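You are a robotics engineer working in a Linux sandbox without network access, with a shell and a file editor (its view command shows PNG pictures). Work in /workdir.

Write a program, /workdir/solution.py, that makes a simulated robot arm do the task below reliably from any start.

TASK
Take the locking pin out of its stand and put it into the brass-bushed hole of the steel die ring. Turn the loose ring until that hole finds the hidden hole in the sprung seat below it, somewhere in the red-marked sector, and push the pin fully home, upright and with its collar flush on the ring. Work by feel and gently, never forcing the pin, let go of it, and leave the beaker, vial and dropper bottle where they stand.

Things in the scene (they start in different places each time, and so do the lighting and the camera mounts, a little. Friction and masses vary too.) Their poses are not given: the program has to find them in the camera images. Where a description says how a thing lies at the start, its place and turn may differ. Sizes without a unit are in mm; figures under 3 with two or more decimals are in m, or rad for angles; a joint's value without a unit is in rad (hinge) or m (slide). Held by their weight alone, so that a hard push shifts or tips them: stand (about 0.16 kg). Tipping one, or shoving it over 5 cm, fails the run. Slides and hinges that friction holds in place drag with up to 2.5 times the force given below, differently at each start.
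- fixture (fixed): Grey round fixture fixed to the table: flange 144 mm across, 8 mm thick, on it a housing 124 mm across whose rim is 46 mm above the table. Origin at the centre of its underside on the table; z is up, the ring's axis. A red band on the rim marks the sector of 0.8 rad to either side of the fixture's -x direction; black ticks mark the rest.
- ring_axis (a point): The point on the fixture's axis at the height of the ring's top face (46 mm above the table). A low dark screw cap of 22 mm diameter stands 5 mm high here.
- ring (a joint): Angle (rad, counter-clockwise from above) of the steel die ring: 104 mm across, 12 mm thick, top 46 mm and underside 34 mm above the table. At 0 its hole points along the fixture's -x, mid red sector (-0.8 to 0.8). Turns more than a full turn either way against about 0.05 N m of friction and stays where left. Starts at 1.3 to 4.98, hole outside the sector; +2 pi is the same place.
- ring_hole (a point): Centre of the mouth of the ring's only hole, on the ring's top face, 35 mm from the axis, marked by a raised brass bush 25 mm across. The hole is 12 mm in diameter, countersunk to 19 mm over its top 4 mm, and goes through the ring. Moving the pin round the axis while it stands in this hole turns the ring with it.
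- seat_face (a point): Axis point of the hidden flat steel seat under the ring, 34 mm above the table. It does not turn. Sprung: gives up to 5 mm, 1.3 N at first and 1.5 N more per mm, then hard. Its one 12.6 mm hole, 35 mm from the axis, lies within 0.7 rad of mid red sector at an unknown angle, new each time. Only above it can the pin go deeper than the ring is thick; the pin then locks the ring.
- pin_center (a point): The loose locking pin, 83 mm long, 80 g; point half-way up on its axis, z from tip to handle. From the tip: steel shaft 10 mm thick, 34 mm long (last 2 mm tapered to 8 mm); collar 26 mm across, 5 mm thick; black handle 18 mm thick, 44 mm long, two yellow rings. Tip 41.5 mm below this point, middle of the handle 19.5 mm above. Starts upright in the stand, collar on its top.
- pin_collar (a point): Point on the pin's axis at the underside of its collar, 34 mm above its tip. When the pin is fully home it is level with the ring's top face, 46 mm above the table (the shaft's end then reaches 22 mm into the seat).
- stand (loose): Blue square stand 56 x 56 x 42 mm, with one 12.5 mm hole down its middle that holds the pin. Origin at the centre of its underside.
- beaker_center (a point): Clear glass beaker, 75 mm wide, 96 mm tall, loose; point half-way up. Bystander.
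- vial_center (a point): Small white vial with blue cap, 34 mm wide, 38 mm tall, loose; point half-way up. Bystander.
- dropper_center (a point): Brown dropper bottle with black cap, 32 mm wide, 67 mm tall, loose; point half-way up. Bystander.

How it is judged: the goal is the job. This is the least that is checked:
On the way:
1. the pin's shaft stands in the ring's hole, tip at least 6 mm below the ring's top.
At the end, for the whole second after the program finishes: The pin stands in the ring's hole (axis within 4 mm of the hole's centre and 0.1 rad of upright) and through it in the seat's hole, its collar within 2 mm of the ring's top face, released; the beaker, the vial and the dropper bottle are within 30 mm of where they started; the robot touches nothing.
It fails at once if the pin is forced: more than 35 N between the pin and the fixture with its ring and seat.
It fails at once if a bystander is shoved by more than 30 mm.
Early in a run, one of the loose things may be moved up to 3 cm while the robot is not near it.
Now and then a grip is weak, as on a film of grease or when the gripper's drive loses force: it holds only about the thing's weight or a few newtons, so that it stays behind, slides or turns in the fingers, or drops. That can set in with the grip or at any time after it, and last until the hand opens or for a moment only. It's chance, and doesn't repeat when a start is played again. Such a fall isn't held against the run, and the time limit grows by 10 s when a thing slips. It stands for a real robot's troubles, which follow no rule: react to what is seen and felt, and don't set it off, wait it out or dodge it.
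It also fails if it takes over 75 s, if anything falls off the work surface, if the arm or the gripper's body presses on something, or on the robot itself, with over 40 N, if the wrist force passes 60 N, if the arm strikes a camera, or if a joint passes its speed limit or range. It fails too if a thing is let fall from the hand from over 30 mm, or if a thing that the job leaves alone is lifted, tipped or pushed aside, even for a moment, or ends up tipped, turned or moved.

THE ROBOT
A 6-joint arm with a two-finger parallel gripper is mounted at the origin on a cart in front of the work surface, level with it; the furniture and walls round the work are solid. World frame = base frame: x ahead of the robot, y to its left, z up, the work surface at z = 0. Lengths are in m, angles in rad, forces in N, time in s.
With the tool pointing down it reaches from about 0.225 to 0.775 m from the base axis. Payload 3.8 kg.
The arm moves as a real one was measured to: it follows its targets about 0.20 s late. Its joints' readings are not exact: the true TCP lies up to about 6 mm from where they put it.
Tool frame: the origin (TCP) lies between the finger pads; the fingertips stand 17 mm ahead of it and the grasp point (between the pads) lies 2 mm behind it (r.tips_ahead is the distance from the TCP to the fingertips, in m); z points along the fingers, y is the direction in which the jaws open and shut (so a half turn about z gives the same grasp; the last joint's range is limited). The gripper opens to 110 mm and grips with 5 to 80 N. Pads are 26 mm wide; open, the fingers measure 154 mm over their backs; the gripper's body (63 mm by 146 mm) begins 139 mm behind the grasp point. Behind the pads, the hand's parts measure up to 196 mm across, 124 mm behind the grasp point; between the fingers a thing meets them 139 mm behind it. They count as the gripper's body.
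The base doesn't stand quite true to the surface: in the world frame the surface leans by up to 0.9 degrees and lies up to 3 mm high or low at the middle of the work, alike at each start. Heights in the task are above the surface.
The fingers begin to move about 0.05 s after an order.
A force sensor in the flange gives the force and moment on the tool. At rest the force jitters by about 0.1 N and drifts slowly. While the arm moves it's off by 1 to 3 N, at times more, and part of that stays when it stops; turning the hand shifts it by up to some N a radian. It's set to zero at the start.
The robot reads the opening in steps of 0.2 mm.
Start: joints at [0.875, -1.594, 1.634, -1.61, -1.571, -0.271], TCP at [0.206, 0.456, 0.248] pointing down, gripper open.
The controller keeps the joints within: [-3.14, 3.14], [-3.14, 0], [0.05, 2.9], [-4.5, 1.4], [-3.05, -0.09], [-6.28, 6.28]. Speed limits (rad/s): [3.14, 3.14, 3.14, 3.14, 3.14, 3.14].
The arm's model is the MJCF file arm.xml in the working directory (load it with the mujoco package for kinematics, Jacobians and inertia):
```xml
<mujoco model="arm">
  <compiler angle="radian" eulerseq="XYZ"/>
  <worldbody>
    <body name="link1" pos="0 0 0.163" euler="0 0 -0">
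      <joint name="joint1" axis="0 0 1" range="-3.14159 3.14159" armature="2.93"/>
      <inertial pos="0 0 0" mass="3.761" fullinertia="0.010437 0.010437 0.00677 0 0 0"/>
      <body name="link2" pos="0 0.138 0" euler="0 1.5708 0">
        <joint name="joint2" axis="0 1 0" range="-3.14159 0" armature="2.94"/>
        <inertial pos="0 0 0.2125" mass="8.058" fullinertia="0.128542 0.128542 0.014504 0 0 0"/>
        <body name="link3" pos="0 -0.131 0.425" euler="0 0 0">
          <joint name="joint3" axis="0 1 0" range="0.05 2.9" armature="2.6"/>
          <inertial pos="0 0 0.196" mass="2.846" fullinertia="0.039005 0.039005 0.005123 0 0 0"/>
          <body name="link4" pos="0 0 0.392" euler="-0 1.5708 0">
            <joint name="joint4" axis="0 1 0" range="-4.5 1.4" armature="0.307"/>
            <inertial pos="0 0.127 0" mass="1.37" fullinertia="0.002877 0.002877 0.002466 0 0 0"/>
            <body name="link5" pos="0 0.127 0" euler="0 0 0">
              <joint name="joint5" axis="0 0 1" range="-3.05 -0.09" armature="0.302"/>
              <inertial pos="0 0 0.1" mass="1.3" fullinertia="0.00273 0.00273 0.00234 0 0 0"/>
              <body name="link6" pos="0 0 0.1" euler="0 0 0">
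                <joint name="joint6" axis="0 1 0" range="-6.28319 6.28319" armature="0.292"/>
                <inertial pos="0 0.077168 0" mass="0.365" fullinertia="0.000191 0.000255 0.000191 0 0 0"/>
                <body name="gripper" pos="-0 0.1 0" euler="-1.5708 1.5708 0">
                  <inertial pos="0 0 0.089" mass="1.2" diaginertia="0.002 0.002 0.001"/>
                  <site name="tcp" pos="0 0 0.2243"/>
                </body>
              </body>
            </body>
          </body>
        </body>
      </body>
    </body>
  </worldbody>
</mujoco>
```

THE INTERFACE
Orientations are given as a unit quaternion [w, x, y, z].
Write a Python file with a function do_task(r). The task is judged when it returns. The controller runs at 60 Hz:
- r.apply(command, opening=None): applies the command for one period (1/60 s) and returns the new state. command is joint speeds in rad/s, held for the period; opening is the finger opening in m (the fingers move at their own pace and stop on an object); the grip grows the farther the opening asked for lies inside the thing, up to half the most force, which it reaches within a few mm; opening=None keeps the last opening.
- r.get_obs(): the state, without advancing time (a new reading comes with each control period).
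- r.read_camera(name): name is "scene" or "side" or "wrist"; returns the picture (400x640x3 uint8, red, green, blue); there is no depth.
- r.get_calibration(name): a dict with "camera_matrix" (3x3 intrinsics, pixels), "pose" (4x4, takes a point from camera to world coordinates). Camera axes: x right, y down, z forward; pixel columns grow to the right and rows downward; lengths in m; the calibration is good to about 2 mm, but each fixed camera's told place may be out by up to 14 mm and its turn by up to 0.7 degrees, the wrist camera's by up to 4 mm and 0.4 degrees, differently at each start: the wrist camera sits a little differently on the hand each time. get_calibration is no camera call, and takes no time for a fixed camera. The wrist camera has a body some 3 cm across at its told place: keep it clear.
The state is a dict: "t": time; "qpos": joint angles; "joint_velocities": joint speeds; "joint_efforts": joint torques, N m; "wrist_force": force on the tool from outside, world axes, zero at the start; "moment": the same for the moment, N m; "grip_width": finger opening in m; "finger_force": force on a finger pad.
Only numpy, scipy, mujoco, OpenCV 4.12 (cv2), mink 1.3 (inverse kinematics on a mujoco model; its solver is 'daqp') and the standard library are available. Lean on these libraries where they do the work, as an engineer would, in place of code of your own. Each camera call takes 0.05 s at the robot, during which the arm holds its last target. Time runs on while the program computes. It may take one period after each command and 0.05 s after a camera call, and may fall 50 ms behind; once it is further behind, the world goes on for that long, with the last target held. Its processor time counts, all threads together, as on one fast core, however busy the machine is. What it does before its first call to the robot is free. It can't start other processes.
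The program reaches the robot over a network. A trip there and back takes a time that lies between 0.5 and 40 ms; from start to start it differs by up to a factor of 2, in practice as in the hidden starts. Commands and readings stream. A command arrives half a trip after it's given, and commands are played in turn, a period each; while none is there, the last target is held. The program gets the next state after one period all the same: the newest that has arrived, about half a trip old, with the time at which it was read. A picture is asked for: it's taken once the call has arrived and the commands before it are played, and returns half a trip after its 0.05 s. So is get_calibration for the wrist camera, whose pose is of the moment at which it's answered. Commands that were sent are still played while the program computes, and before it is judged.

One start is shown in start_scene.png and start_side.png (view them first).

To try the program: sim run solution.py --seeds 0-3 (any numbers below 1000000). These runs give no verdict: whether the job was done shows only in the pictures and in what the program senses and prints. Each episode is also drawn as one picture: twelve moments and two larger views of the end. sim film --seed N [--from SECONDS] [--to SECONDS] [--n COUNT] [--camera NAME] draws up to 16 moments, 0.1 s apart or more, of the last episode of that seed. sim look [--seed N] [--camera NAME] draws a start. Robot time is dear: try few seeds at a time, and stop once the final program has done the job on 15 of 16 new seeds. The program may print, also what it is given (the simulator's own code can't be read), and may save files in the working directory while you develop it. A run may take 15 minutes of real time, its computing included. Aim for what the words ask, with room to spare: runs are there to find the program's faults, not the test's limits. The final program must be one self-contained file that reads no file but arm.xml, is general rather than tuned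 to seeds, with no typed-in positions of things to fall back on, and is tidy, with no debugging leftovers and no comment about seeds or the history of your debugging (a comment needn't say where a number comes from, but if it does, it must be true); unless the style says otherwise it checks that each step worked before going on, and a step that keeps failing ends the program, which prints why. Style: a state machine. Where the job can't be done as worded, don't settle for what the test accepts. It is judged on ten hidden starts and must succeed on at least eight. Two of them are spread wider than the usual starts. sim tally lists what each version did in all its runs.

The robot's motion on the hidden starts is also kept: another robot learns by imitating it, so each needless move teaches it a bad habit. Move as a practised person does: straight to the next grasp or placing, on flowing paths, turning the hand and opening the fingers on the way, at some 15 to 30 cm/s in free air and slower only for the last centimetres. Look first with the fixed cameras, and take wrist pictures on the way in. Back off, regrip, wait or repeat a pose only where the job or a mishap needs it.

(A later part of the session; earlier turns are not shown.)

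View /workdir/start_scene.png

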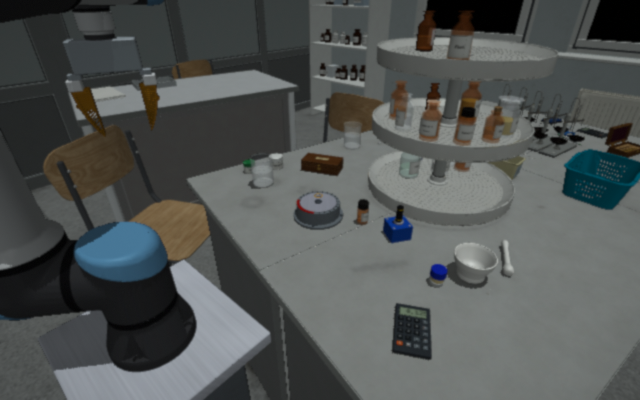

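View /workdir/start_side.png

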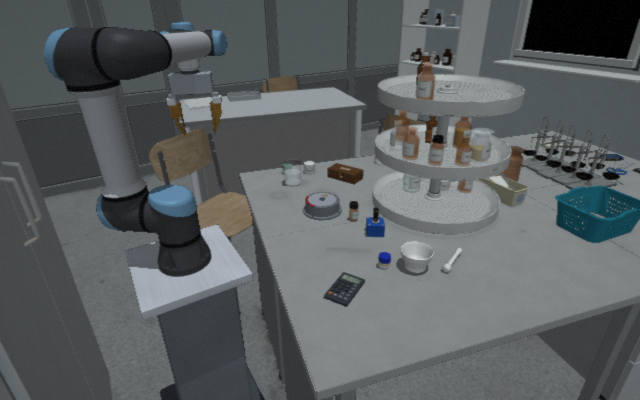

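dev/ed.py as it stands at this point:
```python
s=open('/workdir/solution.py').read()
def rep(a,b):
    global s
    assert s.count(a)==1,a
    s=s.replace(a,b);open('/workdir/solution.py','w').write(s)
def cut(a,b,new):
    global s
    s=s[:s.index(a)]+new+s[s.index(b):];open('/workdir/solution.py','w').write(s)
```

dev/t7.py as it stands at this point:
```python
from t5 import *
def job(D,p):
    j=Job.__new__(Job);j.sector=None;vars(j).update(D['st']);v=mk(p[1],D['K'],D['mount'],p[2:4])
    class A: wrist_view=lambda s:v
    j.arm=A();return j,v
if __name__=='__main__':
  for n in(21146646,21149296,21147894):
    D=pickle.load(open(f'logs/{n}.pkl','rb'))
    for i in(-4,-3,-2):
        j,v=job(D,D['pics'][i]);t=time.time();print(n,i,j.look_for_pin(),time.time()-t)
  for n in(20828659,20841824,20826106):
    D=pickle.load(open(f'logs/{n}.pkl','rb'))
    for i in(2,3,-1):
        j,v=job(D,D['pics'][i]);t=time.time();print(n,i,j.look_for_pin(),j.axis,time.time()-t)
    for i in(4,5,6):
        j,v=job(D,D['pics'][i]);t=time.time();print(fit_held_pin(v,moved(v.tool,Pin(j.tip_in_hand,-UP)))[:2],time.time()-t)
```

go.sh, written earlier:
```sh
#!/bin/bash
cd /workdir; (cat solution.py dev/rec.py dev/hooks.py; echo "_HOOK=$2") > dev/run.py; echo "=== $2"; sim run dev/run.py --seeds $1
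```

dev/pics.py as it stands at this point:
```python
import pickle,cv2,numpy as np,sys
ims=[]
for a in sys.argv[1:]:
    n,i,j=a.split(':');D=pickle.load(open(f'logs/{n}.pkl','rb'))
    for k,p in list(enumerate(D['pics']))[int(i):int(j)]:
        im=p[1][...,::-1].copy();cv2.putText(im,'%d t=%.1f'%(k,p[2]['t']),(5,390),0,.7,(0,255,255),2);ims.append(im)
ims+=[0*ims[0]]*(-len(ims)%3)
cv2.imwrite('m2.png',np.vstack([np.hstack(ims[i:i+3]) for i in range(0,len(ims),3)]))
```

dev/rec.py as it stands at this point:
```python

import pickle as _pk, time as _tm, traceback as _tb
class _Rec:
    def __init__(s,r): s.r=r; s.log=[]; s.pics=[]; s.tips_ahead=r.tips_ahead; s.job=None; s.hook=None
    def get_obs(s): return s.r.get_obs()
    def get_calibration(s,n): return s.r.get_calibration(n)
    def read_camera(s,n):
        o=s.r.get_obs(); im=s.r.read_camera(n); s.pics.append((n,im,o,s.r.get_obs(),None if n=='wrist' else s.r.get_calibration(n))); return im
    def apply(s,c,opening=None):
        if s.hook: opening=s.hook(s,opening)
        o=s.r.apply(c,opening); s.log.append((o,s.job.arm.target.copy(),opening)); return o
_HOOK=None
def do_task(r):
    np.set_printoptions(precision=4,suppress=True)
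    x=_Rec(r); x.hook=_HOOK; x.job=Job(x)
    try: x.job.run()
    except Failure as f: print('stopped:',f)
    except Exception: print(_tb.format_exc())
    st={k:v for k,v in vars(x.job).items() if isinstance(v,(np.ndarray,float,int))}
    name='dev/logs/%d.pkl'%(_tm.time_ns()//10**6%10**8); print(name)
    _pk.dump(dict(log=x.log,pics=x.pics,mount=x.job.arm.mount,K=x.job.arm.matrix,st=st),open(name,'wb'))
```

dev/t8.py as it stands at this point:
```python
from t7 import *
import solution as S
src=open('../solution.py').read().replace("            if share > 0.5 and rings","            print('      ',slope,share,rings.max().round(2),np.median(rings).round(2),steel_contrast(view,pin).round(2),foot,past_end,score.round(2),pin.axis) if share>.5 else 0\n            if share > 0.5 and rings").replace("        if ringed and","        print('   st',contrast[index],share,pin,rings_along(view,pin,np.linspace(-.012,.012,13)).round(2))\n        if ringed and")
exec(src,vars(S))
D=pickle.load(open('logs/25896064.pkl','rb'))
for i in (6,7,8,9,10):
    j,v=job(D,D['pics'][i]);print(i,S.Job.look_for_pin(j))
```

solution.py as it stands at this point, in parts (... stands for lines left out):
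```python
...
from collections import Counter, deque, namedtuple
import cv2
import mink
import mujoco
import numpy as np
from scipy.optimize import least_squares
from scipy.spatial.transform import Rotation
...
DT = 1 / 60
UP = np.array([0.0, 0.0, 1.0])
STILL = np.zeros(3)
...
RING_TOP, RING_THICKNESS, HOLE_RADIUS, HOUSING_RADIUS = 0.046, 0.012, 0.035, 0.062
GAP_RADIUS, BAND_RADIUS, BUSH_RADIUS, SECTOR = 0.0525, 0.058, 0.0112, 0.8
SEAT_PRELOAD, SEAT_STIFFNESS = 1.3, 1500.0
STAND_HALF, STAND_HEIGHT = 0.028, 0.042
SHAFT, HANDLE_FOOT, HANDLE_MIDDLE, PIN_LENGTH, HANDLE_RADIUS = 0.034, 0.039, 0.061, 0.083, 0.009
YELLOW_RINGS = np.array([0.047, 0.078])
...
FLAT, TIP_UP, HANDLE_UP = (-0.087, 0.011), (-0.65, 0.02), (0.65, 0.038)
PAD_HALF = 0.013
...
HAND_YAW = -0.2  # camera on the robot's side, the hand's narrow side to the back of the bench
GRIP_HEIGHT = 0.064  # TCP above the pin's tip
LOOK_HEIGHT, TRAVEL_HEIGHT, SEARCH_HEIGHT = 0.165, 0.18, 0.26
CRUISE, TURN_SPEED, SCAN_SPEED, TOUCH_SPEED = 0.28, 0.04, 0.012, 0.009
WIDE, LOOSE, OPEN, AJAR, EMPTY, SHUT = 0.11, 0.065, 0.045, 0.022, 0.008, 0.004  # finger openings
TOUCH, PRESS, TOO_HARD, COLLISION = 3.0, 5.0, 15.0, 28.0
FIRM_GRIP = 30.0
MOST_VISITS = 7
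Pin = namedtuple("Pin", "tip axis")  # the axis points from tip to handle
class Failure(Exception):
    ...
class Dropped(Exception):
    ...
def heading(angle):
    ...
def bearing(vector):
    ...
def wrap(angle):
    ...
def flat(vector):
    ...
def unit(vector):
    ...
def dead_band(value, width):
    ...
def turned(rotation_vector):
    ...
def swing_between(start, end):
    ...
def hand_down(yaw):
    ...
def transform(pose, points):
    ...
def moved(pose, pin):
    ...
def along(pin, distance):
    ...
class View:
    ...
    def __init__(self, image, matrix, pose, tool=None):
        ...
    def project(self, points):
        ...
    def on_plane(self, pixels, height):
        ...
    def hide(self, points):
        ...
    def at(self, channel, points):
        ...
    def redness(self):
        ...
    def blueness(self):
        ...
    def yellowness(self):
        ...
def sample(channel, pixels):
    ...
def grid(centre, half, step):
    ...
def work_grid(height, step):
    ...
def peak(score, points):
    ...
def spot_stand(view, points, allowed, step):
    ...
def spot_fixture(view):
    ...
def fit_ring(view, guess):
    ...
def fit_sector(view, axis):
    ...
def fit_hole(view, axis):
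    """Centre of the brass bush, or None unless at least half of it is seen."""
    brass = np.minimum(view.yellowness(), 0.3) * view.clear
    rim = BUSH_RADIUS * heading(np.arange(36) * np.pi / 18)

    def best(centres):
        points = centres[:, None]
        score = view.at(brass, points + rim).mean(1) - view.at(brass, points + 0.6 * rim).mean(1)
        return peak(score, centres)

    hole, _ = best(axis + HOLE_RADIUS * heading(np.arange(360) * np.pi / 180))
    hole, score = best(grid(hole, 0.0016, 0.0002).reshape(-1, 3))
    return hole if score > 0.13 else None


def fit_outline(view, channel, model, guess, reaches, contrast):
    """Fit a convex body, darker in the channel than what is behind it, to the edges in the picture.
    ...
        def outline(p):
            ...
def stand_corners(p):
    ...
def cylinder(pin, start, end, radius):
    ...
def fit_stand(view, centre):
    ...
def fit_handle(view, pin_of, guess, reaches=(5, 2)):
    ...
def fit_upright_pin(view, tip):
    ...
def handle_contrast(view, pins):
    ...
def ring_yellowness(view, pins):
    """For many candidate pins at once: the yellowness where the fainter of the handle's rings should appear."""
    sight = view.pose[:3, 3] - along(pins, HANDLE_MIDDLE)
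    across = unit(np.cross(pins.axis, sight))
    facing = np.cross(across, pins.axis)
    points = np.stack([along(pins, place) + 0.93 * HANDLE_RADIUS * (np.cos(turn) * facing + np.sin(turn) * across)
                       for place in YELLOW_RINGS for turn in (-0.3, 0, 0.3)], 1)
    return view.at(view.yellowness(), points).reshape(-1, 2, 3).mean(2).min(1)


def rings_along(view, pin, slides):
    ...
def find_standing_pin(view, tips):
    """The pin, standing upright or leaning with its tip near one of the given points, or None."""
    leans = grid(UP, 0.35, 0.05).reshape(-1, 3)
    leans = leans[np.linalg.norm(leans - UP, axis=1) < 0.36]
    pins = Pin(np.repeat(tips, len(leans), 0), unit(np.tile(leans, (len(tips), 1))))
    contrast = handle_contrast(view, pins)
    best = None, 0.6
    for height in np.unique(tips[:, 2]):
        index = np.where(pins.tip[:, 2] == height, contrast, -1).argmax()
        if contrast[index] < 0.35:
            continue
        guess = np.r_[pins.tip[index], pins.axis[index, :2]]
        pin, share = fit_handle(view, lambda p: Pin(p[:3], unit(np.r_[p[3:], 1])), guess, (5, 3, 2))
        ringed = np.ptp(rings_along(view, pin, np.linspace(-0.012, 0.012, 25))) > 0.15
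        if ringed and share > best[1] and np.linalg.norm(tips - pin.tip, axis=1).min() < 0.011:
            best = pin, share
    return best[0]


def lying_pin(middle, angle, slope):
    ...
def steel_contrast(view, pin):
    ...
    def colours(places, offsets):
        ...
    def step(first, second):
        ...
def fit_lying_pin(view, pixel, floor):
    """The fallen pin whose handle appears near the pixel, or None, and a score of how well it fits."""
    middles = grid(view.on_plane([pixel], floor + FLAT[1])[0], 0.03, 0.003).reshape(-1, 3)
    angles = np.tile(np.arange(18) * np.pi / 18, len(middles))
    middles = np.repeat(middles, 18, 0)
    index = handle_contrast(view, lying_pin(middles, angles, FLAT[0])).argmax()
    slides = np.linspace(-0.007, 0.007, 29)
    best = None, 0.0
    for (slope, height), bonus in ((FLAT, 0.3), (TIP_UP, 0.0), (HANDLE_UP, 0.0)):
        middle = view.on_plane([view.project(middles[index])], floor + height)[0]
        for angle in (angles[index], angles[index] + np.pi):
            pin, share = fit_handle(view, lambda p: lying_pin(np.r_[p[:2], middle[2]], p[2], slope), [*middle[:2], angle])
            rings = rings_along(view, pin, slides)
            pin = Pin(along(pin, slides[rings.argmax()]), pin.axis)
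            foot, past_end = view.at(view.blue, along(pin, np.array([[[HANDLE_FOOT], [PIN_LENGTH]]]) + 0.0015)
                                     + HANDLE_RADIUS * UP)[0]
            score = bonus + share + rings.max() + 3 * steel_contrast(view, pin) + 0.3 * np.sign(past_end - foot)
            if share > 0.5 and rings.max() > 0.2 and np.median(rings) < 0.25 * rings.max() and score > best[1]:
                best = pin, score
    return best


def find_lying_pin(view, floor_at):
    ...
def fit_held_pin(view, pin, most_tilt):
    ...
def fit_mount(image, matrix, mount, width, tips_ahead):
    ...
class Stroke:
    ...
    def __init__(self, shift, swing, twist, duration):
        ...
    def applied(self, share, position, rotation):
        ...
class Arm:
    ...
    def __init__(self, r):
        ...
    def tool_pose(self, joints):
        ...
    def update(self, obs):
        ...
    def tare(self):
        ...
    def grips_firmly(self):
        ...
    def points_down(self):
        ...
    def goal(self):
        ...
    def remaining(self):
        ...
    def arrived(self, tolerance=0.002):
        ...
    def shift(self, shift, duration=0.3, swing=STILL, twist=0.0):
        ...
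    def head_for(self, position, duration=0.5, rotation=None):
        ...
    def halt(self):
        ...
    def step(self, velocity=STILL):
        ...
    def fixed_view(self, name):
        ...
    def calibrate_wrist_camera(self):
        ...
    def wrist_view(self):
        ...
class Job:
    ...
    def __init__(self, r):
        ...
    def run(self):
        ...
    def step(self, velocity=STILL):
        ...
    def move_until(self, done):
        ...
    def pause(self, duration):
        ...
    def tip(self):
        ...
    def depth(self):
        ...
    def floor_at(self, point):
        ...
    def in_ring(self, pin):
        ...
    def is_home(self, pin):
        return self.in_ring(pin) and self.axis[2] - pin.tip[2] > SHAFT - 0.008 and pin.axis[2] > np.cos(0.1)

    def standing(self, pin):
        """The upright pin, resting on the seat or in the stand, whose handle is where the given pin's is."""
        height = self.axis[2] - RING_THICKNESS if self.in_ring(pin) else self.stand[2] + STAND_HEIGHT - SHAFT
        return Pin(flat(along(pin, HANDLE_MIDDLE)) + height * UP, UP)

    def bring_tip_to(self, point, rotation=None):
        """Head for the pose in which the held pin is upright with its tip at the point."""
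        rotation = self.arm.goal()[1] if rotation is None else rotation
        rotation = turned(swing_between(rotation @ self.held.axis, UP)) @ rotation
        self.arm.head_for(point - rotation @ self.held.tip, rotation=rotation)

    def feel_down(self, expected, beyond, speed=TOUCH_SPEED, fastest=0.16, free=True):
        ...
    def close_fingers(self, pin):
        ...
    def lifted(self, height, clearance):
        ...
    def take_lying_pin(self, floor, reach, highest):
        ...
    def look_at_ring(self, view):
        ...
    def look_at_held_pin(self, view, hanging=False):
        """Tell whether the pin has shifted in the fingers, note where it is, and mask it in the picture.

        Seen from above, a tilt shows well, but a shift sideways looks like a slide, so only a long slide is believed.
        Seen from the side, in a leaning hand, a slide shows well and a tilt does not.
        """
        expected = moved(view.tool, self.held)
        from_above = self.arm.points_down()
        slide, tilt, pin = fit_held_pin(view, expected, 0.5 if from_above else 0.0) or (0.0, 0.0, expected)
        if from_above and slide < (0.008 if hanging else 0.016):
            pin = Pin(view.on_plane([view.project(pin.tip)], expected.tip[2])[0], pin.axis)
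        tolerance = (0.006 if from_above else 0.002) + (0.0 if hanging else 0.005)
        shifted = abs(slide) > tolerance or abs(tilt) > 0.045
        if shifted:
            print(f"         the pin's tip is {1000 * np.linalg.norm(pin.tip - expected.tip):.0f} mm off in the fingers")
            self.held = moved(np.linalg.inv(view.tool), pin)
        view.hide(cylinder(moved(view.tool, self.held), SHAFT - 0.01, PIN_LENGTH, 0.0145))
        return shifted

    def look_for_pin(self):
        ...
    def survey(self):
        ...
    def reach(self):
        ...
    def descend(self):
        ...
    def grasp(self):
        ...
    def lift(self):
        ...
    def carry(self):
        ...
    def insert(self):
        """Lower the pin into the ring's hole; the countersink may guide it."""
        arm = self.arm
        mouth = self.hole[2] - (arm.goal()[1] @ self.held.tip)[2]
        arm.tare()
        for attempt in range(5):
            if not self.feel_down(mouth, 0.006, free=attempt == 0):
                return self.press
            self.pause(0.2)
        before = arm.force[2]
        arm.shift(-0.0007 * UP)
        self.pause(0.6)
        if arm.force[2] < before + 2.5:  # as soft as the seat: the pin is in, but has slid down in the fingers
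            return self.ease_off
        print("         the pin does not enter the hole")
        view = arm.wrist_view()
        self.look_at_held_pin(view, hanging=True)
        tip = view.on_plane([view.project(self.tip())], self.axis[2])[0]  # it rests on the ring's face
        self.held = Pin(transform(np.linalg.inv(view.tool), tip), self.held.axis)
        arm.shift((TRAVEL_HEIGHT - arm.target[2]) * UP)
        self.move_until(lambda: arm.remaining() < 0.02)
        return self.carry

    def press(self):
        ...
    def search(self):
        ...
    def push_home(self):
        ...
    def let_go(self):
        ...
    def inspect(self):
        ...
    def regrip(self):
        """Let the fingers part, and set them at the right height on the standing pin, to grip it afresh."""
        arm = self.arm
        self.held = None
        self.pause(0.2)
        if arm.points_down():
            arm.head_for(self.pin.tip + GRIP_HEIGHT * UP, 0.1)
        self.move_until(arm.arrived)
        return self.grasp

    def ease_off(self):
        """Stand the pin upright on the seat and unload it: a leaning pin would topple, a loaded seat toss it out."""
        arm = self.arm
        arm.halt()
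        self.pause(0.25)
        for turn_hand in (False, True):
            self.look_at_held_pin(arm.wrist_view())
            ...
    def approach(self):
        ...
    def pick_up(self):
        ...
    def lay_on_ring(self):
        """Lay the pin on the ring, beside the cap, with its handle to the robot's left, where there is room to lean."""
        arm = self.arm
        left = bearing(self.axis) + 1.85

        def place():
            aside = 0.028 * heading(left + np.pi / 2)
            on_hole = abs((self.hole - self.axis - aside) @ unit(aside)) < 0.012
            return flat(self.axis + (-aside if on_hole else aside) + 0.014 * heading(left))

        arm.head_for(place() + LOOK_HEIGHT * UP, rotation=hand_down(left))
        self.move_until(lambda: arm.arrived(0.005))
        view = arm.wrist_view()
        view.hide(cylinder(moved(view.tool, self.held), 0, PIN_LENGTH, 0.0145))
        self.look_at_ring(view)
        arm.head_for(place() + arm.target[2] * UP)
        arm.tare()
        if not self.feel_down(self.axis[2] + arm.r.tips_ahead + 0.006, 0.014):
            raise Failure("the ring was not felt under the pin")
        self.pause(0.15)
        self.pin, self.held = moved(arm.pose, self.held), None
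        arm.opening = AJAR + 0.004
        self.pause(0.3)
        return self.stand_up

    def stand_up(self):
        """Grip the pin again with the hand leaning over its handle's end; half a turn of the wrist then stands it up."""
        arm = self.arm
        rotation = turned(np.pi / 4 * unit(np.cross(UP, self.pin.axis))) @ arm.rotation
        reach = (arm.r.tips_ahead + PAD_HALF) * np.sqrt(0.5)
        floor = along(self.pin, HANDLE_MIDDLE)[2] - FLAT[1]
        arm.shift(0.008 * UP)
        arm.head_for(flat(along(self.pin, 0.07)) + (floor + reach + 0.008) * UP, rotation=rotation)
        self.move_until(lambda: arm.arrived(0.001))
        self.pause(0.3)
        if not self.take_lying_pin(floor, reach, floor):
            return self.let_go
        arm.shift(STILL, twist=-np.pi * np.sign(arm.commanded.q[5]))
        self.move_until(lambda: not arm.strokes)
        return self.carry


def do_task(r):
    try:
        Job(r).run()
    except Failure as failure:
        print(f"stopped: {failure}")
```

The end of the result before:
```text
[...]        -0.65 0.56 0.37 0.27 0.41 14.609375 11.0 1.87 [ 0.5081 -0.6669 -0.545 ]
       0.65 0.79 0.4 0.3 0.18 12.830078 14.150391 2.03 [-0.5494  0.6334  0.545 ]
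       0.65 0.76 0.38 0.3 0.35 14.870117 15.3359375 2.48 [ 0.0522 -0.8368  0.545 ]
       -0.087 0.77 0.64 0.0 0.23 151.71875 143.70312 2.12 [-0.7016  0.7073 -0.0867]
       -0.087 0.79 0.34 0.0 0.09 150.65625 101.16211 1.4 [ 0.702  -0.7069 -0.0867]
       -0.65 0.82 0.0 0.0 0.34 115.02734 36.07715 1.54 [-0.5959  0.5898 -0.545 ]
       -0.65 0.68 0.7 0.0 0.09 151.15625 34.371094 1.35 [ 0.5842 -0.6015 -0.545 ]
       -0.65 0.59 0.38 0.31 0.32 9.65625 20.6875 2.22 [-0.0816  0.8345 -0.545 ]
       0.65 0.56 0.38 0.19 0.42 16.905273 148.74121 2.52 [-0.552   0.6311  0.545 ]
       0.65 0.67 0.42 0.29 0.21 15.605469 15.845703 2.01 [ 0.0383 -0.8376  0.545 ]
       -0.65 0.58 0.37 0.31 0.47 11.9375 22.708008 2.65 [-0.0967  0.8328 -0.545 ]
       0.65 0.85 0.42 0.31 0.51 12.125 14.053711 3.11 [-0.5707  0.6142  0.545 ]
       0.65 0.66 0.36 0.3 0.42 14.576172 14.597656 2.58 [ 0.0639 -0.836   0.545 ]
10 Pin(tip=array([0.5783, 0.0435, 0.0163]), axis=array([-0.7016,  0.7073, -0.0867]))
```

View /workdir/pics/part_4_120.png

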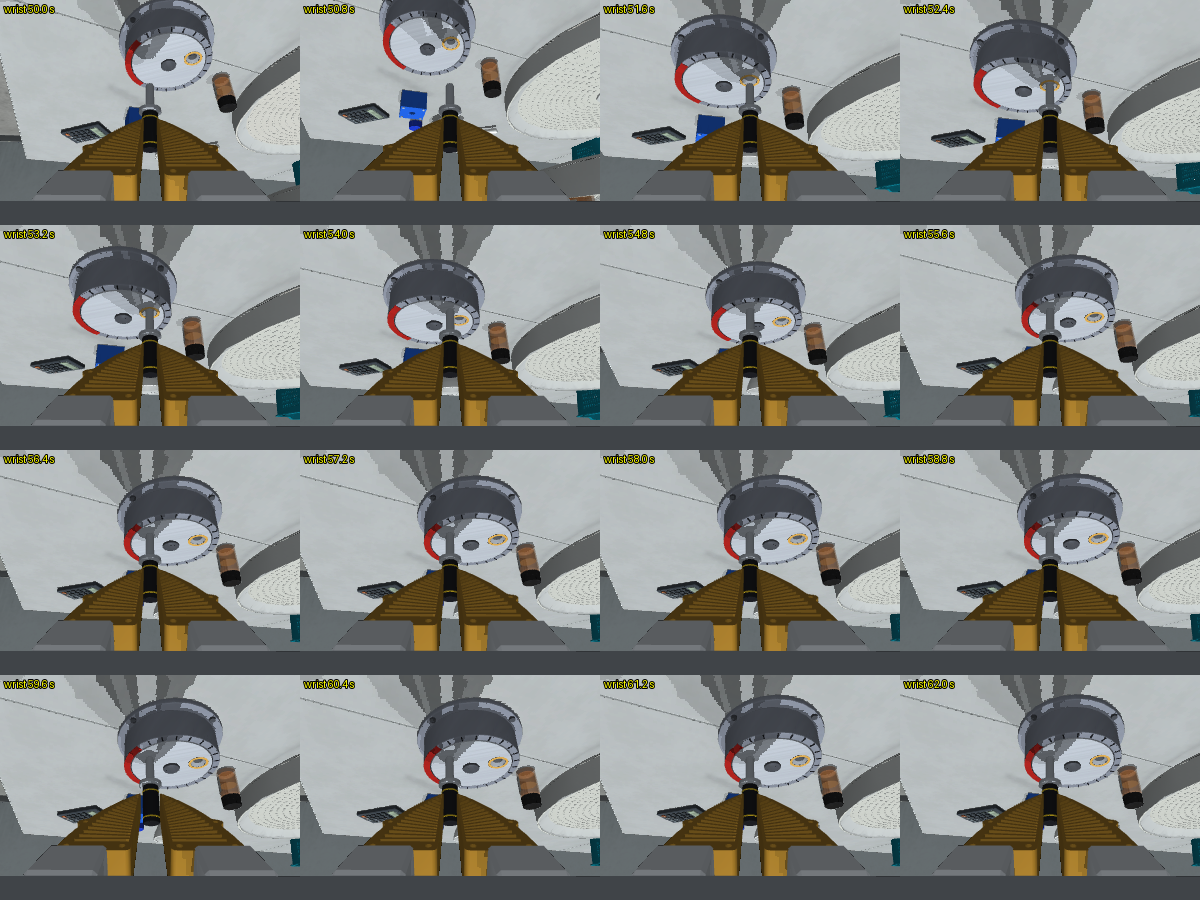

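```bash
cd /workdir/dev; python - <<'E'
from ed import *
rep('''            foot, past_end = view.at(view.blue, along(pin, np.array([[[HANDLE_FOOT], [PIN_LENGTH]]]) + 0.0015)
                                     + HANDLE_RADIUS * UP)[0]
            score = bonus + share + rings.max() + 3 * steel_contrast(view, pin) + 0.3 * np.sign(past_end - foot)
''','''            score = bonus + share + 0.3 * rings.max() + 4 * steel_contrast(view, pin)
''')
rep("((FLAT, 0.3), (TIP_UP","((FLAT, 0.5), (TIP_UP")
rep("    return view.at(view.yellowness(), points).reshape","    return view.at(view.yellowness() * view.clear, points).reshape")
rep('''        ringed = np.ptp(rings_along(view, pin, np.linspace(-0.012, 0.012, 25))) > 0.15
''','''        rings = rings_along(view, pin, np.linspace(-0.012, 0.012, 25))
        ringed = rings.max() > 0.17 and rings.min() < 0.3 * rings.max() and abs(rings.argmax() - 12) < 10
''')
rep("min() < 0.011:","min() < 0.009:")
rep('''    hole, _ = best(axis + HOLE_RADIUS * heading(np.arange(360) * np.pi / 180))
''','''    radii = HOLE_RADIUS + np.array([-0.003, 0, 0.003])[:, None, None]
    hole, _ = best((axis + radii * heading(np.arange(180) * np.pi / 90)).reshape(-1, 3))
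''')
rep("grid(hole, 0.0016, 0.0002)","grid(hole, 0.002, 0.0002)")
rep("tolerance = (0.006 if from_above else 0.002) + (0.0 if hanging else 0.005)","tolerance = (0.006 if from_above else 0.001) + (0.0 if hanging else 0.006)")
cut('        before = arm.force[2]\n        arm.shift(-0.0007','    def press','''        if arm.points_down():
            before = arm.force[2]
            arm.shift(-0.0007 * UP)
            self.pause(0.6)
            if arm.force[2] < before + 2.5:  # as soft as the seat: the pin is in, but has slid down in the fingers
                return self.ease_off
        print("         the pin does not enter the hole")
        arm.shift(0.03 * UP)
        self.move_until(lambda: not arm.strokes)
        return self.gauge

''')
rep('''        self.move_until(lambda: not arm.strokes)
        return self.carry
''','''        self.move_until(lambda: not arm.strokes)
        return self.gauge

    def gauge(self):
        """Find the tip in the hand: rest it on the ring's face, and take the point of the face at which it appears."""
        arm = self.arm
        view = arm.wrist_view()
        self.look_at_held_pin(view, hanging=True)
        self.look_at_ring(view)
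        spots = self.axis + 0.031 * heading(bearing(self.hole - self.axis) + np.array([-1.4, 1.4]))
        spot = spots[np.linalg.norm(spots, axis=1).argmin()]
        self.bring_tip_to(spot + 0.03 * UP)
        self.move_until(lambda: arm.arrived(0.004))
        self.pause(0.2)
        arm.tare()
        if not self.feel_down(arm.target[2] - 0.022, 0.025):
            raise Failure("the ring was not felt under the pin")
        self.pause(0.2)
        for _ in range(2):
            view = arm.wrist_view()
            self.look_at_held_pin(view, hanging=True)
            pin = moved(view.tool, self.held)
            tip = view.on_plane([view.project(pin.tip)], self.axis[2])[0]
            axis = pin.axis if arm.points_down() else unit(along(pin, GRIP_HEIGHT) - tip)
            self.held = moved(np.linalg.inv(view.tool), Pin(tip, axis))
        arm.shift(0.04 * UP)
        self.move_until(lambda: not arm.strokes)
        return self.carry
''')
rep('''    def bring_tip_to(self, point, rotation=None):''','''    def bring_tip_to(self, point):''')
rep("self.arm.goal()[1] if rotation is None else rotation","self.arm.goal()[1]")
rep('''raise Failure("the ring was not felt under the pin")
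        self.pause(0.2)''','''raise Failure("the ring was not felt under the pin's tip")
        self.pause(0.2)''')
E
sed -i 's/        o=s.r.apply(c,opening);/        if s.job.arm.time>73: raise Failure("test over")\n        o=s.r.apply(c,opening);/' rec.py
cat > t8.py <<'E'
from t7 import *
for n,I in((25896064,(5,6,7,8,9,10,16,17,-1)),(25594905,range(5,13)),(22300671,(4,5,6,7)),(22481839,(8,13)),(22032633,(6,7,8,10,14,15)),(21146646,(-4,)),(21149296,(-3,)),(21147894,(-2,)))+tuple((n,(2,3,-1)) for n in(20826106,21680527,22393735,23641200,24703329,24784295,24874885,24950805,25409915,25479764,23557240)):
  D=pickle.load(open(f'logs/{n}.pkl','rb'));D['st']['ring_seen']=False
  for i in I:
    j,v=job(D,D['pics'][i]);p=j.look_for_pin();print(n,i,p and (p.tip.round(3),p.axis.round(2),bool(j.is_home(p)),round((j.axis[2]-p.tip[2])*1e3)))
E
python t8.py;  ./go.sh 120 "drop('carry',.45,.25)"; ./go.sh 8 "drop('carry',.75)"
```

```text
25896064 5 (array([0.557, 0.028, 0.013]), array([-0.6 ,  0.8 , -0.09]), False, 30)
25896064 6 (array([0.578, 0.043, 0.017]), array([-0.7 ,  0.71, -0.09]), False, 29)
25896064 7 (array([0.578, 0.045, 0.009]), array([-0.71,  0.7 , -0.09]), False, 37)
25896064 8 (array([0.576, 0.045, 0.013]), array([-0.71,  0.7 , -0.09]), False, 30)
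25896064 9 (array([0.576, 0.045, 0.015]), array([-0.7 ,  0.71, -0.09]), False, 30)
25896064 10 (array([0.577, 0.045, 0.009]), array([-0.7 ,  0.71, -0.09]), False, 37)
25896064 16 (array([0.36 , 0.308, 0.014]), array([ 0.5 , -0.86, -0.09]), False, 30)
25896064 17 (array([0.363, 0.308, 0.009]), array([ 0.5 , -0.86, -0.09]), False, 37)
25896064 -1 None
25594905 5 (array([0.557, 0.028, 0.013]), array([-0.6 ,  0.8 , -0.09]), False, 30)
25594905 6 (array([0.578, 0.043, 0.015]), array([-0.7 ,  0.71, -0.09]), False, 29)
25594905 7 (array([0.578, 0.041, 0.008]), array([-0.71,  0.7 , -0.09]), False, 36)
25594905 8 (array([0.579, 0.044, 0.015]), array([-0.71,  0.7 , -0.09]), False, 29)
25594905 9 (array([0.579, 0.04 , 0.008]), array([-0.71,  0.7 , -0.09]), False, 36)
25594905 10 (array([0.579, 0.044, 0.015]), array([-0.71,  0.7 , -0.09]), False, 29)
25594905 11 (array([0.577, 0.04 , 0.008]), array([-0.71,  0.7 , -0.09]), False, 36)
25594905 12 (array([0.578, 0.044, 0.015]), array([-0.71,  0.7 , -0.09]), False, 29)
22300671 4 (array([ 0.411, -0.103,  0.016]), array([ 0.16,  0.98, -0.09]), False, 30)
22300671 5 (array([ 0.412, -0.103,  0.01 ]), array([ 0.17,  0.98, -0.09]), False, 35)
22300671 6 (array([ 0.413, -0.104,  0.01 ]), array([ 0.17,  0.98, -0.09]), False, 36)
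22300671 7 (array([ 0.412, -0.103,  0.01 ]), array([ 0.17,  0.98, -0.09]), False, 35)
22481839 8 (array([0.653, 0.128, 0.028]), array([-0.03,  0.03,  1.  ]), False, 15)
22481839 13 (array([0.676, 0.123, 0.05 ]), array([ 0.84,  0.06, -0.54]), False, -5)
22032633 6 (array([0.267, 0.201, 0.013]), array([ 0.98, -0.16, -0.09]), False, 30)
22032633 7 (array([0.268, 0.201, 0.013]), array([ 0.98, -0.15, -0.09]), False, 30)
22032633 8 (array([0.267, 0.201, 0.014]), array([ 0.98, -0.15, -0.09]), False, 30)
22032633 10 (array([0.266, 0.199, 0.015]), array([ 0.98, -0.15, -0.09]), False, 30)
22032633 14 (array([0.375, 0.209, 0.059]), array([ 0.59, -0.8 , -0.09]), False, -17)
22032633 15 (array([0.451, 0.106, 0.06 ]), array([-0.59,  0.8 , -0.09]), False, -17)
21146646 -4 (array([0.526, 0.01 , 0.011]), array([-0.11,  0.99, -0.09]), False, 30)
21149296 -3 (array([ 0.503, -0.19 ,  0.008]), array([ 0.47,  0.88, -0.09]), False, 33)
21147894 -2 (array([ 0.469, -0.1  ,  0.012]), array([ 0.16,  0.98, -0.09]), False, 30)
20826106 2 (array([ 0.379, -0.192, -0.001]), array([-0.02,  0.01,  1.  ]), False, 41)
20826106 3 (array([ 0.379, -0.191,  0.   ]), array([-0.02, -0.  ,  1.  ]), False, 40)
20826106 -1 (array([0.497, 0.097, 0.006]), array([-0.02,  0.01,  1.  ]), True, 33)
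21680527 2 (array([ 0.44 , -0.218,  0.001]), array([-0.03,  0.01,  1.  ]), False, 43)
21680527 3 (array([ 0.439, -0.217,  0.003]), array([-0.03, -0.01,  1.  ]), False, 41)
21680527 -1 (array([0.409, 0.172, 0.01 ]), array([-0.02,  0.01,  1.  ]), True, 34)
22393735 2 None
22393735 3 None
22393735 -1 (array([0.423, 0.135, 0.011]), array([-0.01, -0.  ,  1.  ]), True, 32)
23641200 2 (array([ 0.56 , -0.069,  0.001]), array([-0.02,  0.02,  1.  ]), False, 43)
23641200 3 (array([ 0.56 , -0.068,  0.002]), array([-0.02,  0.  ,  1.  ]), False, 39)
23641200 -1 (array([0.421, 0.122, 0.009]), array([-0.02,  0.  ,  1.  ]), True, 32)
24703329 2 (array([ 0.499, -0.194,  0.   ]), array([-0.01,  0.  ,  1.  ]), False, 43)
24703329 3 (array([ 0.498, -0.193,  0.003]), array([-0.02, -0.01,  1.  ]), False, 39)
24703329 -1 (array([0.515, 0.011, 0.008]), array([-0.01, -0.01,  1.  ]), True, 33)
24784295 2 None
24784295 3 (array([ 0.436, -0.243, -0.   ]), array([-0.03,  0.  ,  1.  ]), False, 42)
24784295 -1 (array([0.444, 0.08 , 0.009]), array([-0.03,  0.01,  1.  ]), True, 33)
24874885 2 None
24874885 3 None
24874885 -1 (array([0.402, 0.21 , 0.011]), array([-0.02,  0.  ,  1.  ]), True, 32)
24950805 2 (array([ 0.435, -0.064, -0.001]), array([-0.01,  0.01,  1.  ]), False, 45)
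24950805 3 (array([ 0.436, -0.063,  0.003]), array([-0.02, -0.  ,  1.  ]), False, 39)
24950805 -1 (array([0.438, 0.081, 0.009]), array([-0.03,  0.  ,  1.  ]), True, 33)
25409915 2 (array([ 0.573, -0.105, -0.001]), array([-0.03,  0.01,  1.  ]), False, 41)
25409915 3 (array([ 0.573, -0.103, -0.   ]), array([-0.03, -0.  ,  1.  ]), False, 40)
25409915 -1 (array([0.574, 0.076, 0.005]), array([-0.03,  0.01,  1.  ]), True, 35)
25479764 2 (array([ 0.431, -0.239,  0.003]), array([-0.02,  0.01,  1.  ]), False, 37)
25479764 3 (array([ 0.431, -0.24 ,  0.004]), array([-0.02, -0.  ,  1.  ]), False, 36)
25479764 -1 (array([ 0.515, -0.026,  0.01 ]), array([-0.02, -0.  ,  1.  ]), True, 31)
23557240 2 (array([ 0.499, -0.194,  0.   ]), array([-0.01,  0.  ,  1.  ]), False, 42)
23557240 3 (array([ 0.498, -0.193,  0.003]), array([-0.02, -0.01,  1.  ]), False, 39)
23557240 -1 (array([0.516, 0.003, 0.004]), array([0.01, 0.04, 1.  ]), True, 36)
=== drop('carry',.45,.25)
seed 120: ran (33.51 s, 0.65 s of it while the program computed)
  peaks (forces smoothed over 0.04 s; joint_speed as a share of its limit): {'wrist_N': 12.39, 'joint_speed': 0.59}
  printed:
      0.0 s  survey
      0.0 s  reach
      3.4 s  descend
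      4.8 s  grasp
      5.1 s  lift
      5.5 s  carry
             the pin slipped out of the fingers
      6.4 s  let_go
      7.2 s  inspect
      7.3 s  approach
      9.3 s  pick_up
     16.4 s  lay_on_ring
     20.2 s  stand_up
     26.6 s  gauge
             the pin's tip is 2 mm off in the fingers
             the pin's tip is 2 mm off in the fingers
     30.2 s  carry
             the pin's tip is 2 mm off in the fingers
             the pin's tip is 1 mm off in the fingers
    stopped: the wrist camera does not show the ring's hole and the red sector
    dev/logs/26408571.pkl
seed 120 drawn, picture: /workdir/pics/film_36_120.png
1 run
=== drop('carry',.75)
seed 8: ran (38.0 s, 0.61 s of it while the program computed)
  peaks (forces smoothed over 0.04 s; joint_speed as a share of its limit): {'wrist_N': 14.2, 'joint_speed': 0.57}
  printed:
      0.0 s  survey
      0.0 s  reach
      3.3 s  descend
      4.7 s  grasp
      4.9 s  lift
      5.4 s  carry
             the pin slipped out of the fingers
      6.5 s  let_go
      7.3 s  inspect
      7.4 s  approach
      9.4 s  pick_up
     12.9 s  lay_on_ring
     17.2 s  stand_up
     23.6 s  gauge
             the pin's tip is 2 mm off in the fingers
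             the pin's tip is 2 mm off in the fingers
     27.1 s  carry
             the pin's tip is 2 mm off in the fingers
     27.7 s  insert
     29.8 s  press
     30.8 s  search
     34.0 s  push_home
     35.6 s  let_go
     36.5 s  inspect
     36.6 s  done: the pin is home
    dev/logs/26560727.pkl
seed 8 drawn, picture: /workdir/pics/film_37_8.png
1 run
```

```bash
cd /workdir/dev; cat > t8.py <<'E'
from t7 import *
import solution as S
src=open('../solution.py').read().replace("        if ringed and","        print('   st',contrast[index],share,pin,np.linalg.norm(tips - pin.tip, axis=1).min().round(4),rings[::2].round(2))\n        if ringed and")
exec(src,vars(S))
for n,I in((22393735,(2,3,-1)),(24874885,(2,3,-1)),(24784295,(2,)),(25896064,(-1,)),(26560727,(-1,))):
  D=pickle.load(open(f'logs/{n}.pkl','rb'))
  for i in I:
    j,v=job(D,D['pics'][i]);j.ring_seen=False;print(n,i,S.Job.look_for_pin(j))
D=pickle.load(open(f'logs/26408571.pkl','rb'));print(D['st'])
for i in range(4,len(D['pics'])):
    j,v=job(D,D['pics'][i]);a=fit_ring(v,j.axis);print(i,v.tool[:3,3],v.tool[:3,2],a,fit_hole(v,j.axis),fit_sector(v,j.axis))
E
python t8.py; python pics.py 26408571:7:13
```

View /workdir/dev/m2.png

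```text
   st 0.67689836 1.0 Pin(tip=array([ 0.4754, -0.1231, -0.    ]), axis=array([-0.0118,  0.0101,  0.9999])) 0.0027 [0.   0.   0.   0.   0.08 0.12 0.06 0.   0.   0.   0.   0.   0.  ]
   st 0.35272047 0.27 Pin(tip=array([0.4088, 0.1003, 0.0479]), axis=array([0.4654, 0.6143, 0.6372])) 0.0374 [0. 0. 0. 0. 0. 0. 0. 0. 0. 0. 0. 0. 0.]
22393735 2 None
   st 0.67108566 1.0 Pin(tip=array([ 0.4744, -0.1206,  0.0016]), axis=array([-0.0132, -0.0087,  0.9999])) 0.0017 [0.   0.   0.   0.   0.06 0.11 0.04 0.01 0.   0.   0.   0.   0.  ]
22393735 3 None
   st 0.6988565 1.0 Pin(tip=array([0.4225, 0.1349, 0.011 ]), axis=array([-0.012 , -0.0025,  0.9999])) 0.0027 [0.   0.   0.   0.03 0.15 0.17 0.1  0.04 0.01 0.   0.   0.   0.  ]
   st 0.69404936 1.0 Pin(tip=array([0.4225, 0.1349, 0.011 ]), axis=array([-0.012 , -0.0025,  0.9999])) 0.0027 [0.   0.   0.   0.03 0.15 0.17 0.1  0.04 0.01 0.   0.   0.   0.  ]
22393735 -1 Pin(tip=array([0.4225, 0.1349, 0.011 ]), axis=array([-0.012 , -0.0025,  0.9999]))
   st 0.6410667 0.98 Pin(tip=array([ 0.5616, -0.1115,  0.0029]), axis=array([-0.0209,  0.0102,  0.9997])) 0.002 [0.   0.   0.   0.   0.   0.13 0.06 0.02 0.   0.   0.   0.   0.  ]
24874885 2 None
   st 0.5955618 0.99 Pin(tip=array([ 0.5621, -0.1118,  0.0017]), axis=array([-0.018 , -0.0017,  0.9998])) 0.0025 [0.   0.   0.   0.   0.11 0.12 0.04 0.01 0.   0.   0.   0.   0.  ]
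24874885 3 None
   st 0.6972377 1.0 Pin(tip=array([0.4021, 0.2096, 0.0114]), axis=array([-0.0181,  0.0031,  0.9998])) 0.002 [0.   0.   0.01 0.04 0.18 0.17 0.11 0.05 0.01 0.   0.   0.   0.  ]
   st 0.6999518 1.0 Pin(tip=array([0.4021, 0.2096, 0.0114]), axis=array([-0.0183,  0.0031,  0.9998])) 0.002 [0.   0.   0.01 0.04 0.18 0.17 0.11 0.05 0.01 0.   0.   0.   0.  ]
24874885 -1 Pin(tip=array([0.4021, 0.2096, 0.0114]), axis=array([-0.0181,  0.0031,  0.9998]))
   st 0.67528796 0.97 Pin(tip=array([ 0.4467, -0.2524, -0.0485]), axis=array([0.0354, 0.0053, 0.9994])) 0.0488 [0.03 0.07 0.09 0.11 0.12 0.1  0.05 0.01 0.   0.   0.   0.   0.  ]
24784295 2 None
   st 0.6999999 0.99 Pin(tip=array([0.4027, 0.1179, 0.004 ]), axis=array([0.0083, 0.0371, 0.9993])) 0.0102 [0.  0.  0.  0.  0.  0.4 0.5 0.  0.  0.  0.  0.  0. ]
   st 0.42772096 0.99 Pin(tip=array([0.4029, 0.1177, 0.0042]), axis=array([0.0038, 0.0439, 0.999 ])) 0.0102 [0.   0.   0.   0.01 0.   0.29 0.5  0.   0.   0.   0.   0.   0.  ]
25896064 -1 None
   st 0.6999999 1.0 Pin(tip=array([0.4292, 0.1256, 0.0081]), axis=array([-0.0373,  0.0874,  0.9955])) 0.0026 [0.   0.   0.   0.   0.   0.01 0.64 0.   0.   0.   0.   0.   0.  ]
   st 0.5841776 1.0 Pin(tip=array([0.4291, 0.1256, 0.0081]), axis=array([-0.0368,  0.0869,  0.9955])) 0.0025 [0.   0.   0.   0.   0.   0.01 0.64 0.   0.   0.   0.   0.   0.  ]
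26560727 -1 Pin(tip=array([0.4292, 0.1256, 0.0081]), axis=array([-0.0373,  0.0874,  0.9955]))
{'stand': array([ 0.4547, -0.2654, -0.0095]), 'axis': array([0.4696, 0.0195, 0.0656]), 'hole': array([0.5013, 0.0348, 0.0656]), 'sector': np.float64(-2.975786374650332), 'ring_seen': True, 'way': 1}
4 [ 0.4895 -0.1201  0.1802] [ 0.0002 -0.     -1.    ] None None None
5 [ 0.4742 -0.1508  0.1654] [-0.0001  0.     -1.    ] None None None
6 [ 0.4448 -0.0519  0.1647] [ 0.0001  0.0001 -1.    ] None None None
7 [ 0.4428 -0.0382  0.1649] [ 0.1116 -0.6981 -0.7072] None None None
8 [ 0.4635 -0.0135  0.1105] [ 0.1217 -0.7566 -0.6425] None None None
9 [ 0.4635 -0.0135  0.1105] [ 0.1215 -0.7564 -0.6427] None None None
10 [ 0.4633 -0.0134  0.1268] [ 0.1201 -0.7561 -0.6433] [0.4631 0.0073 0.0564] None None
11 [0.4847 0.0215 0.1752] [ 0.126  -0.7957 -0.5924] None None None
12 [0.4887 0.0285 0.18  ] [ 0.1279 -0.8029 -0.5822] None None None
13 [0.4983 0.0466 0.1842] [ 0.1297 -0.8109 -0.5706] None None None
14 [0.4991 0.0481 0.1841] [ 0.1297 -0.8109 -0.5706] None None None
```

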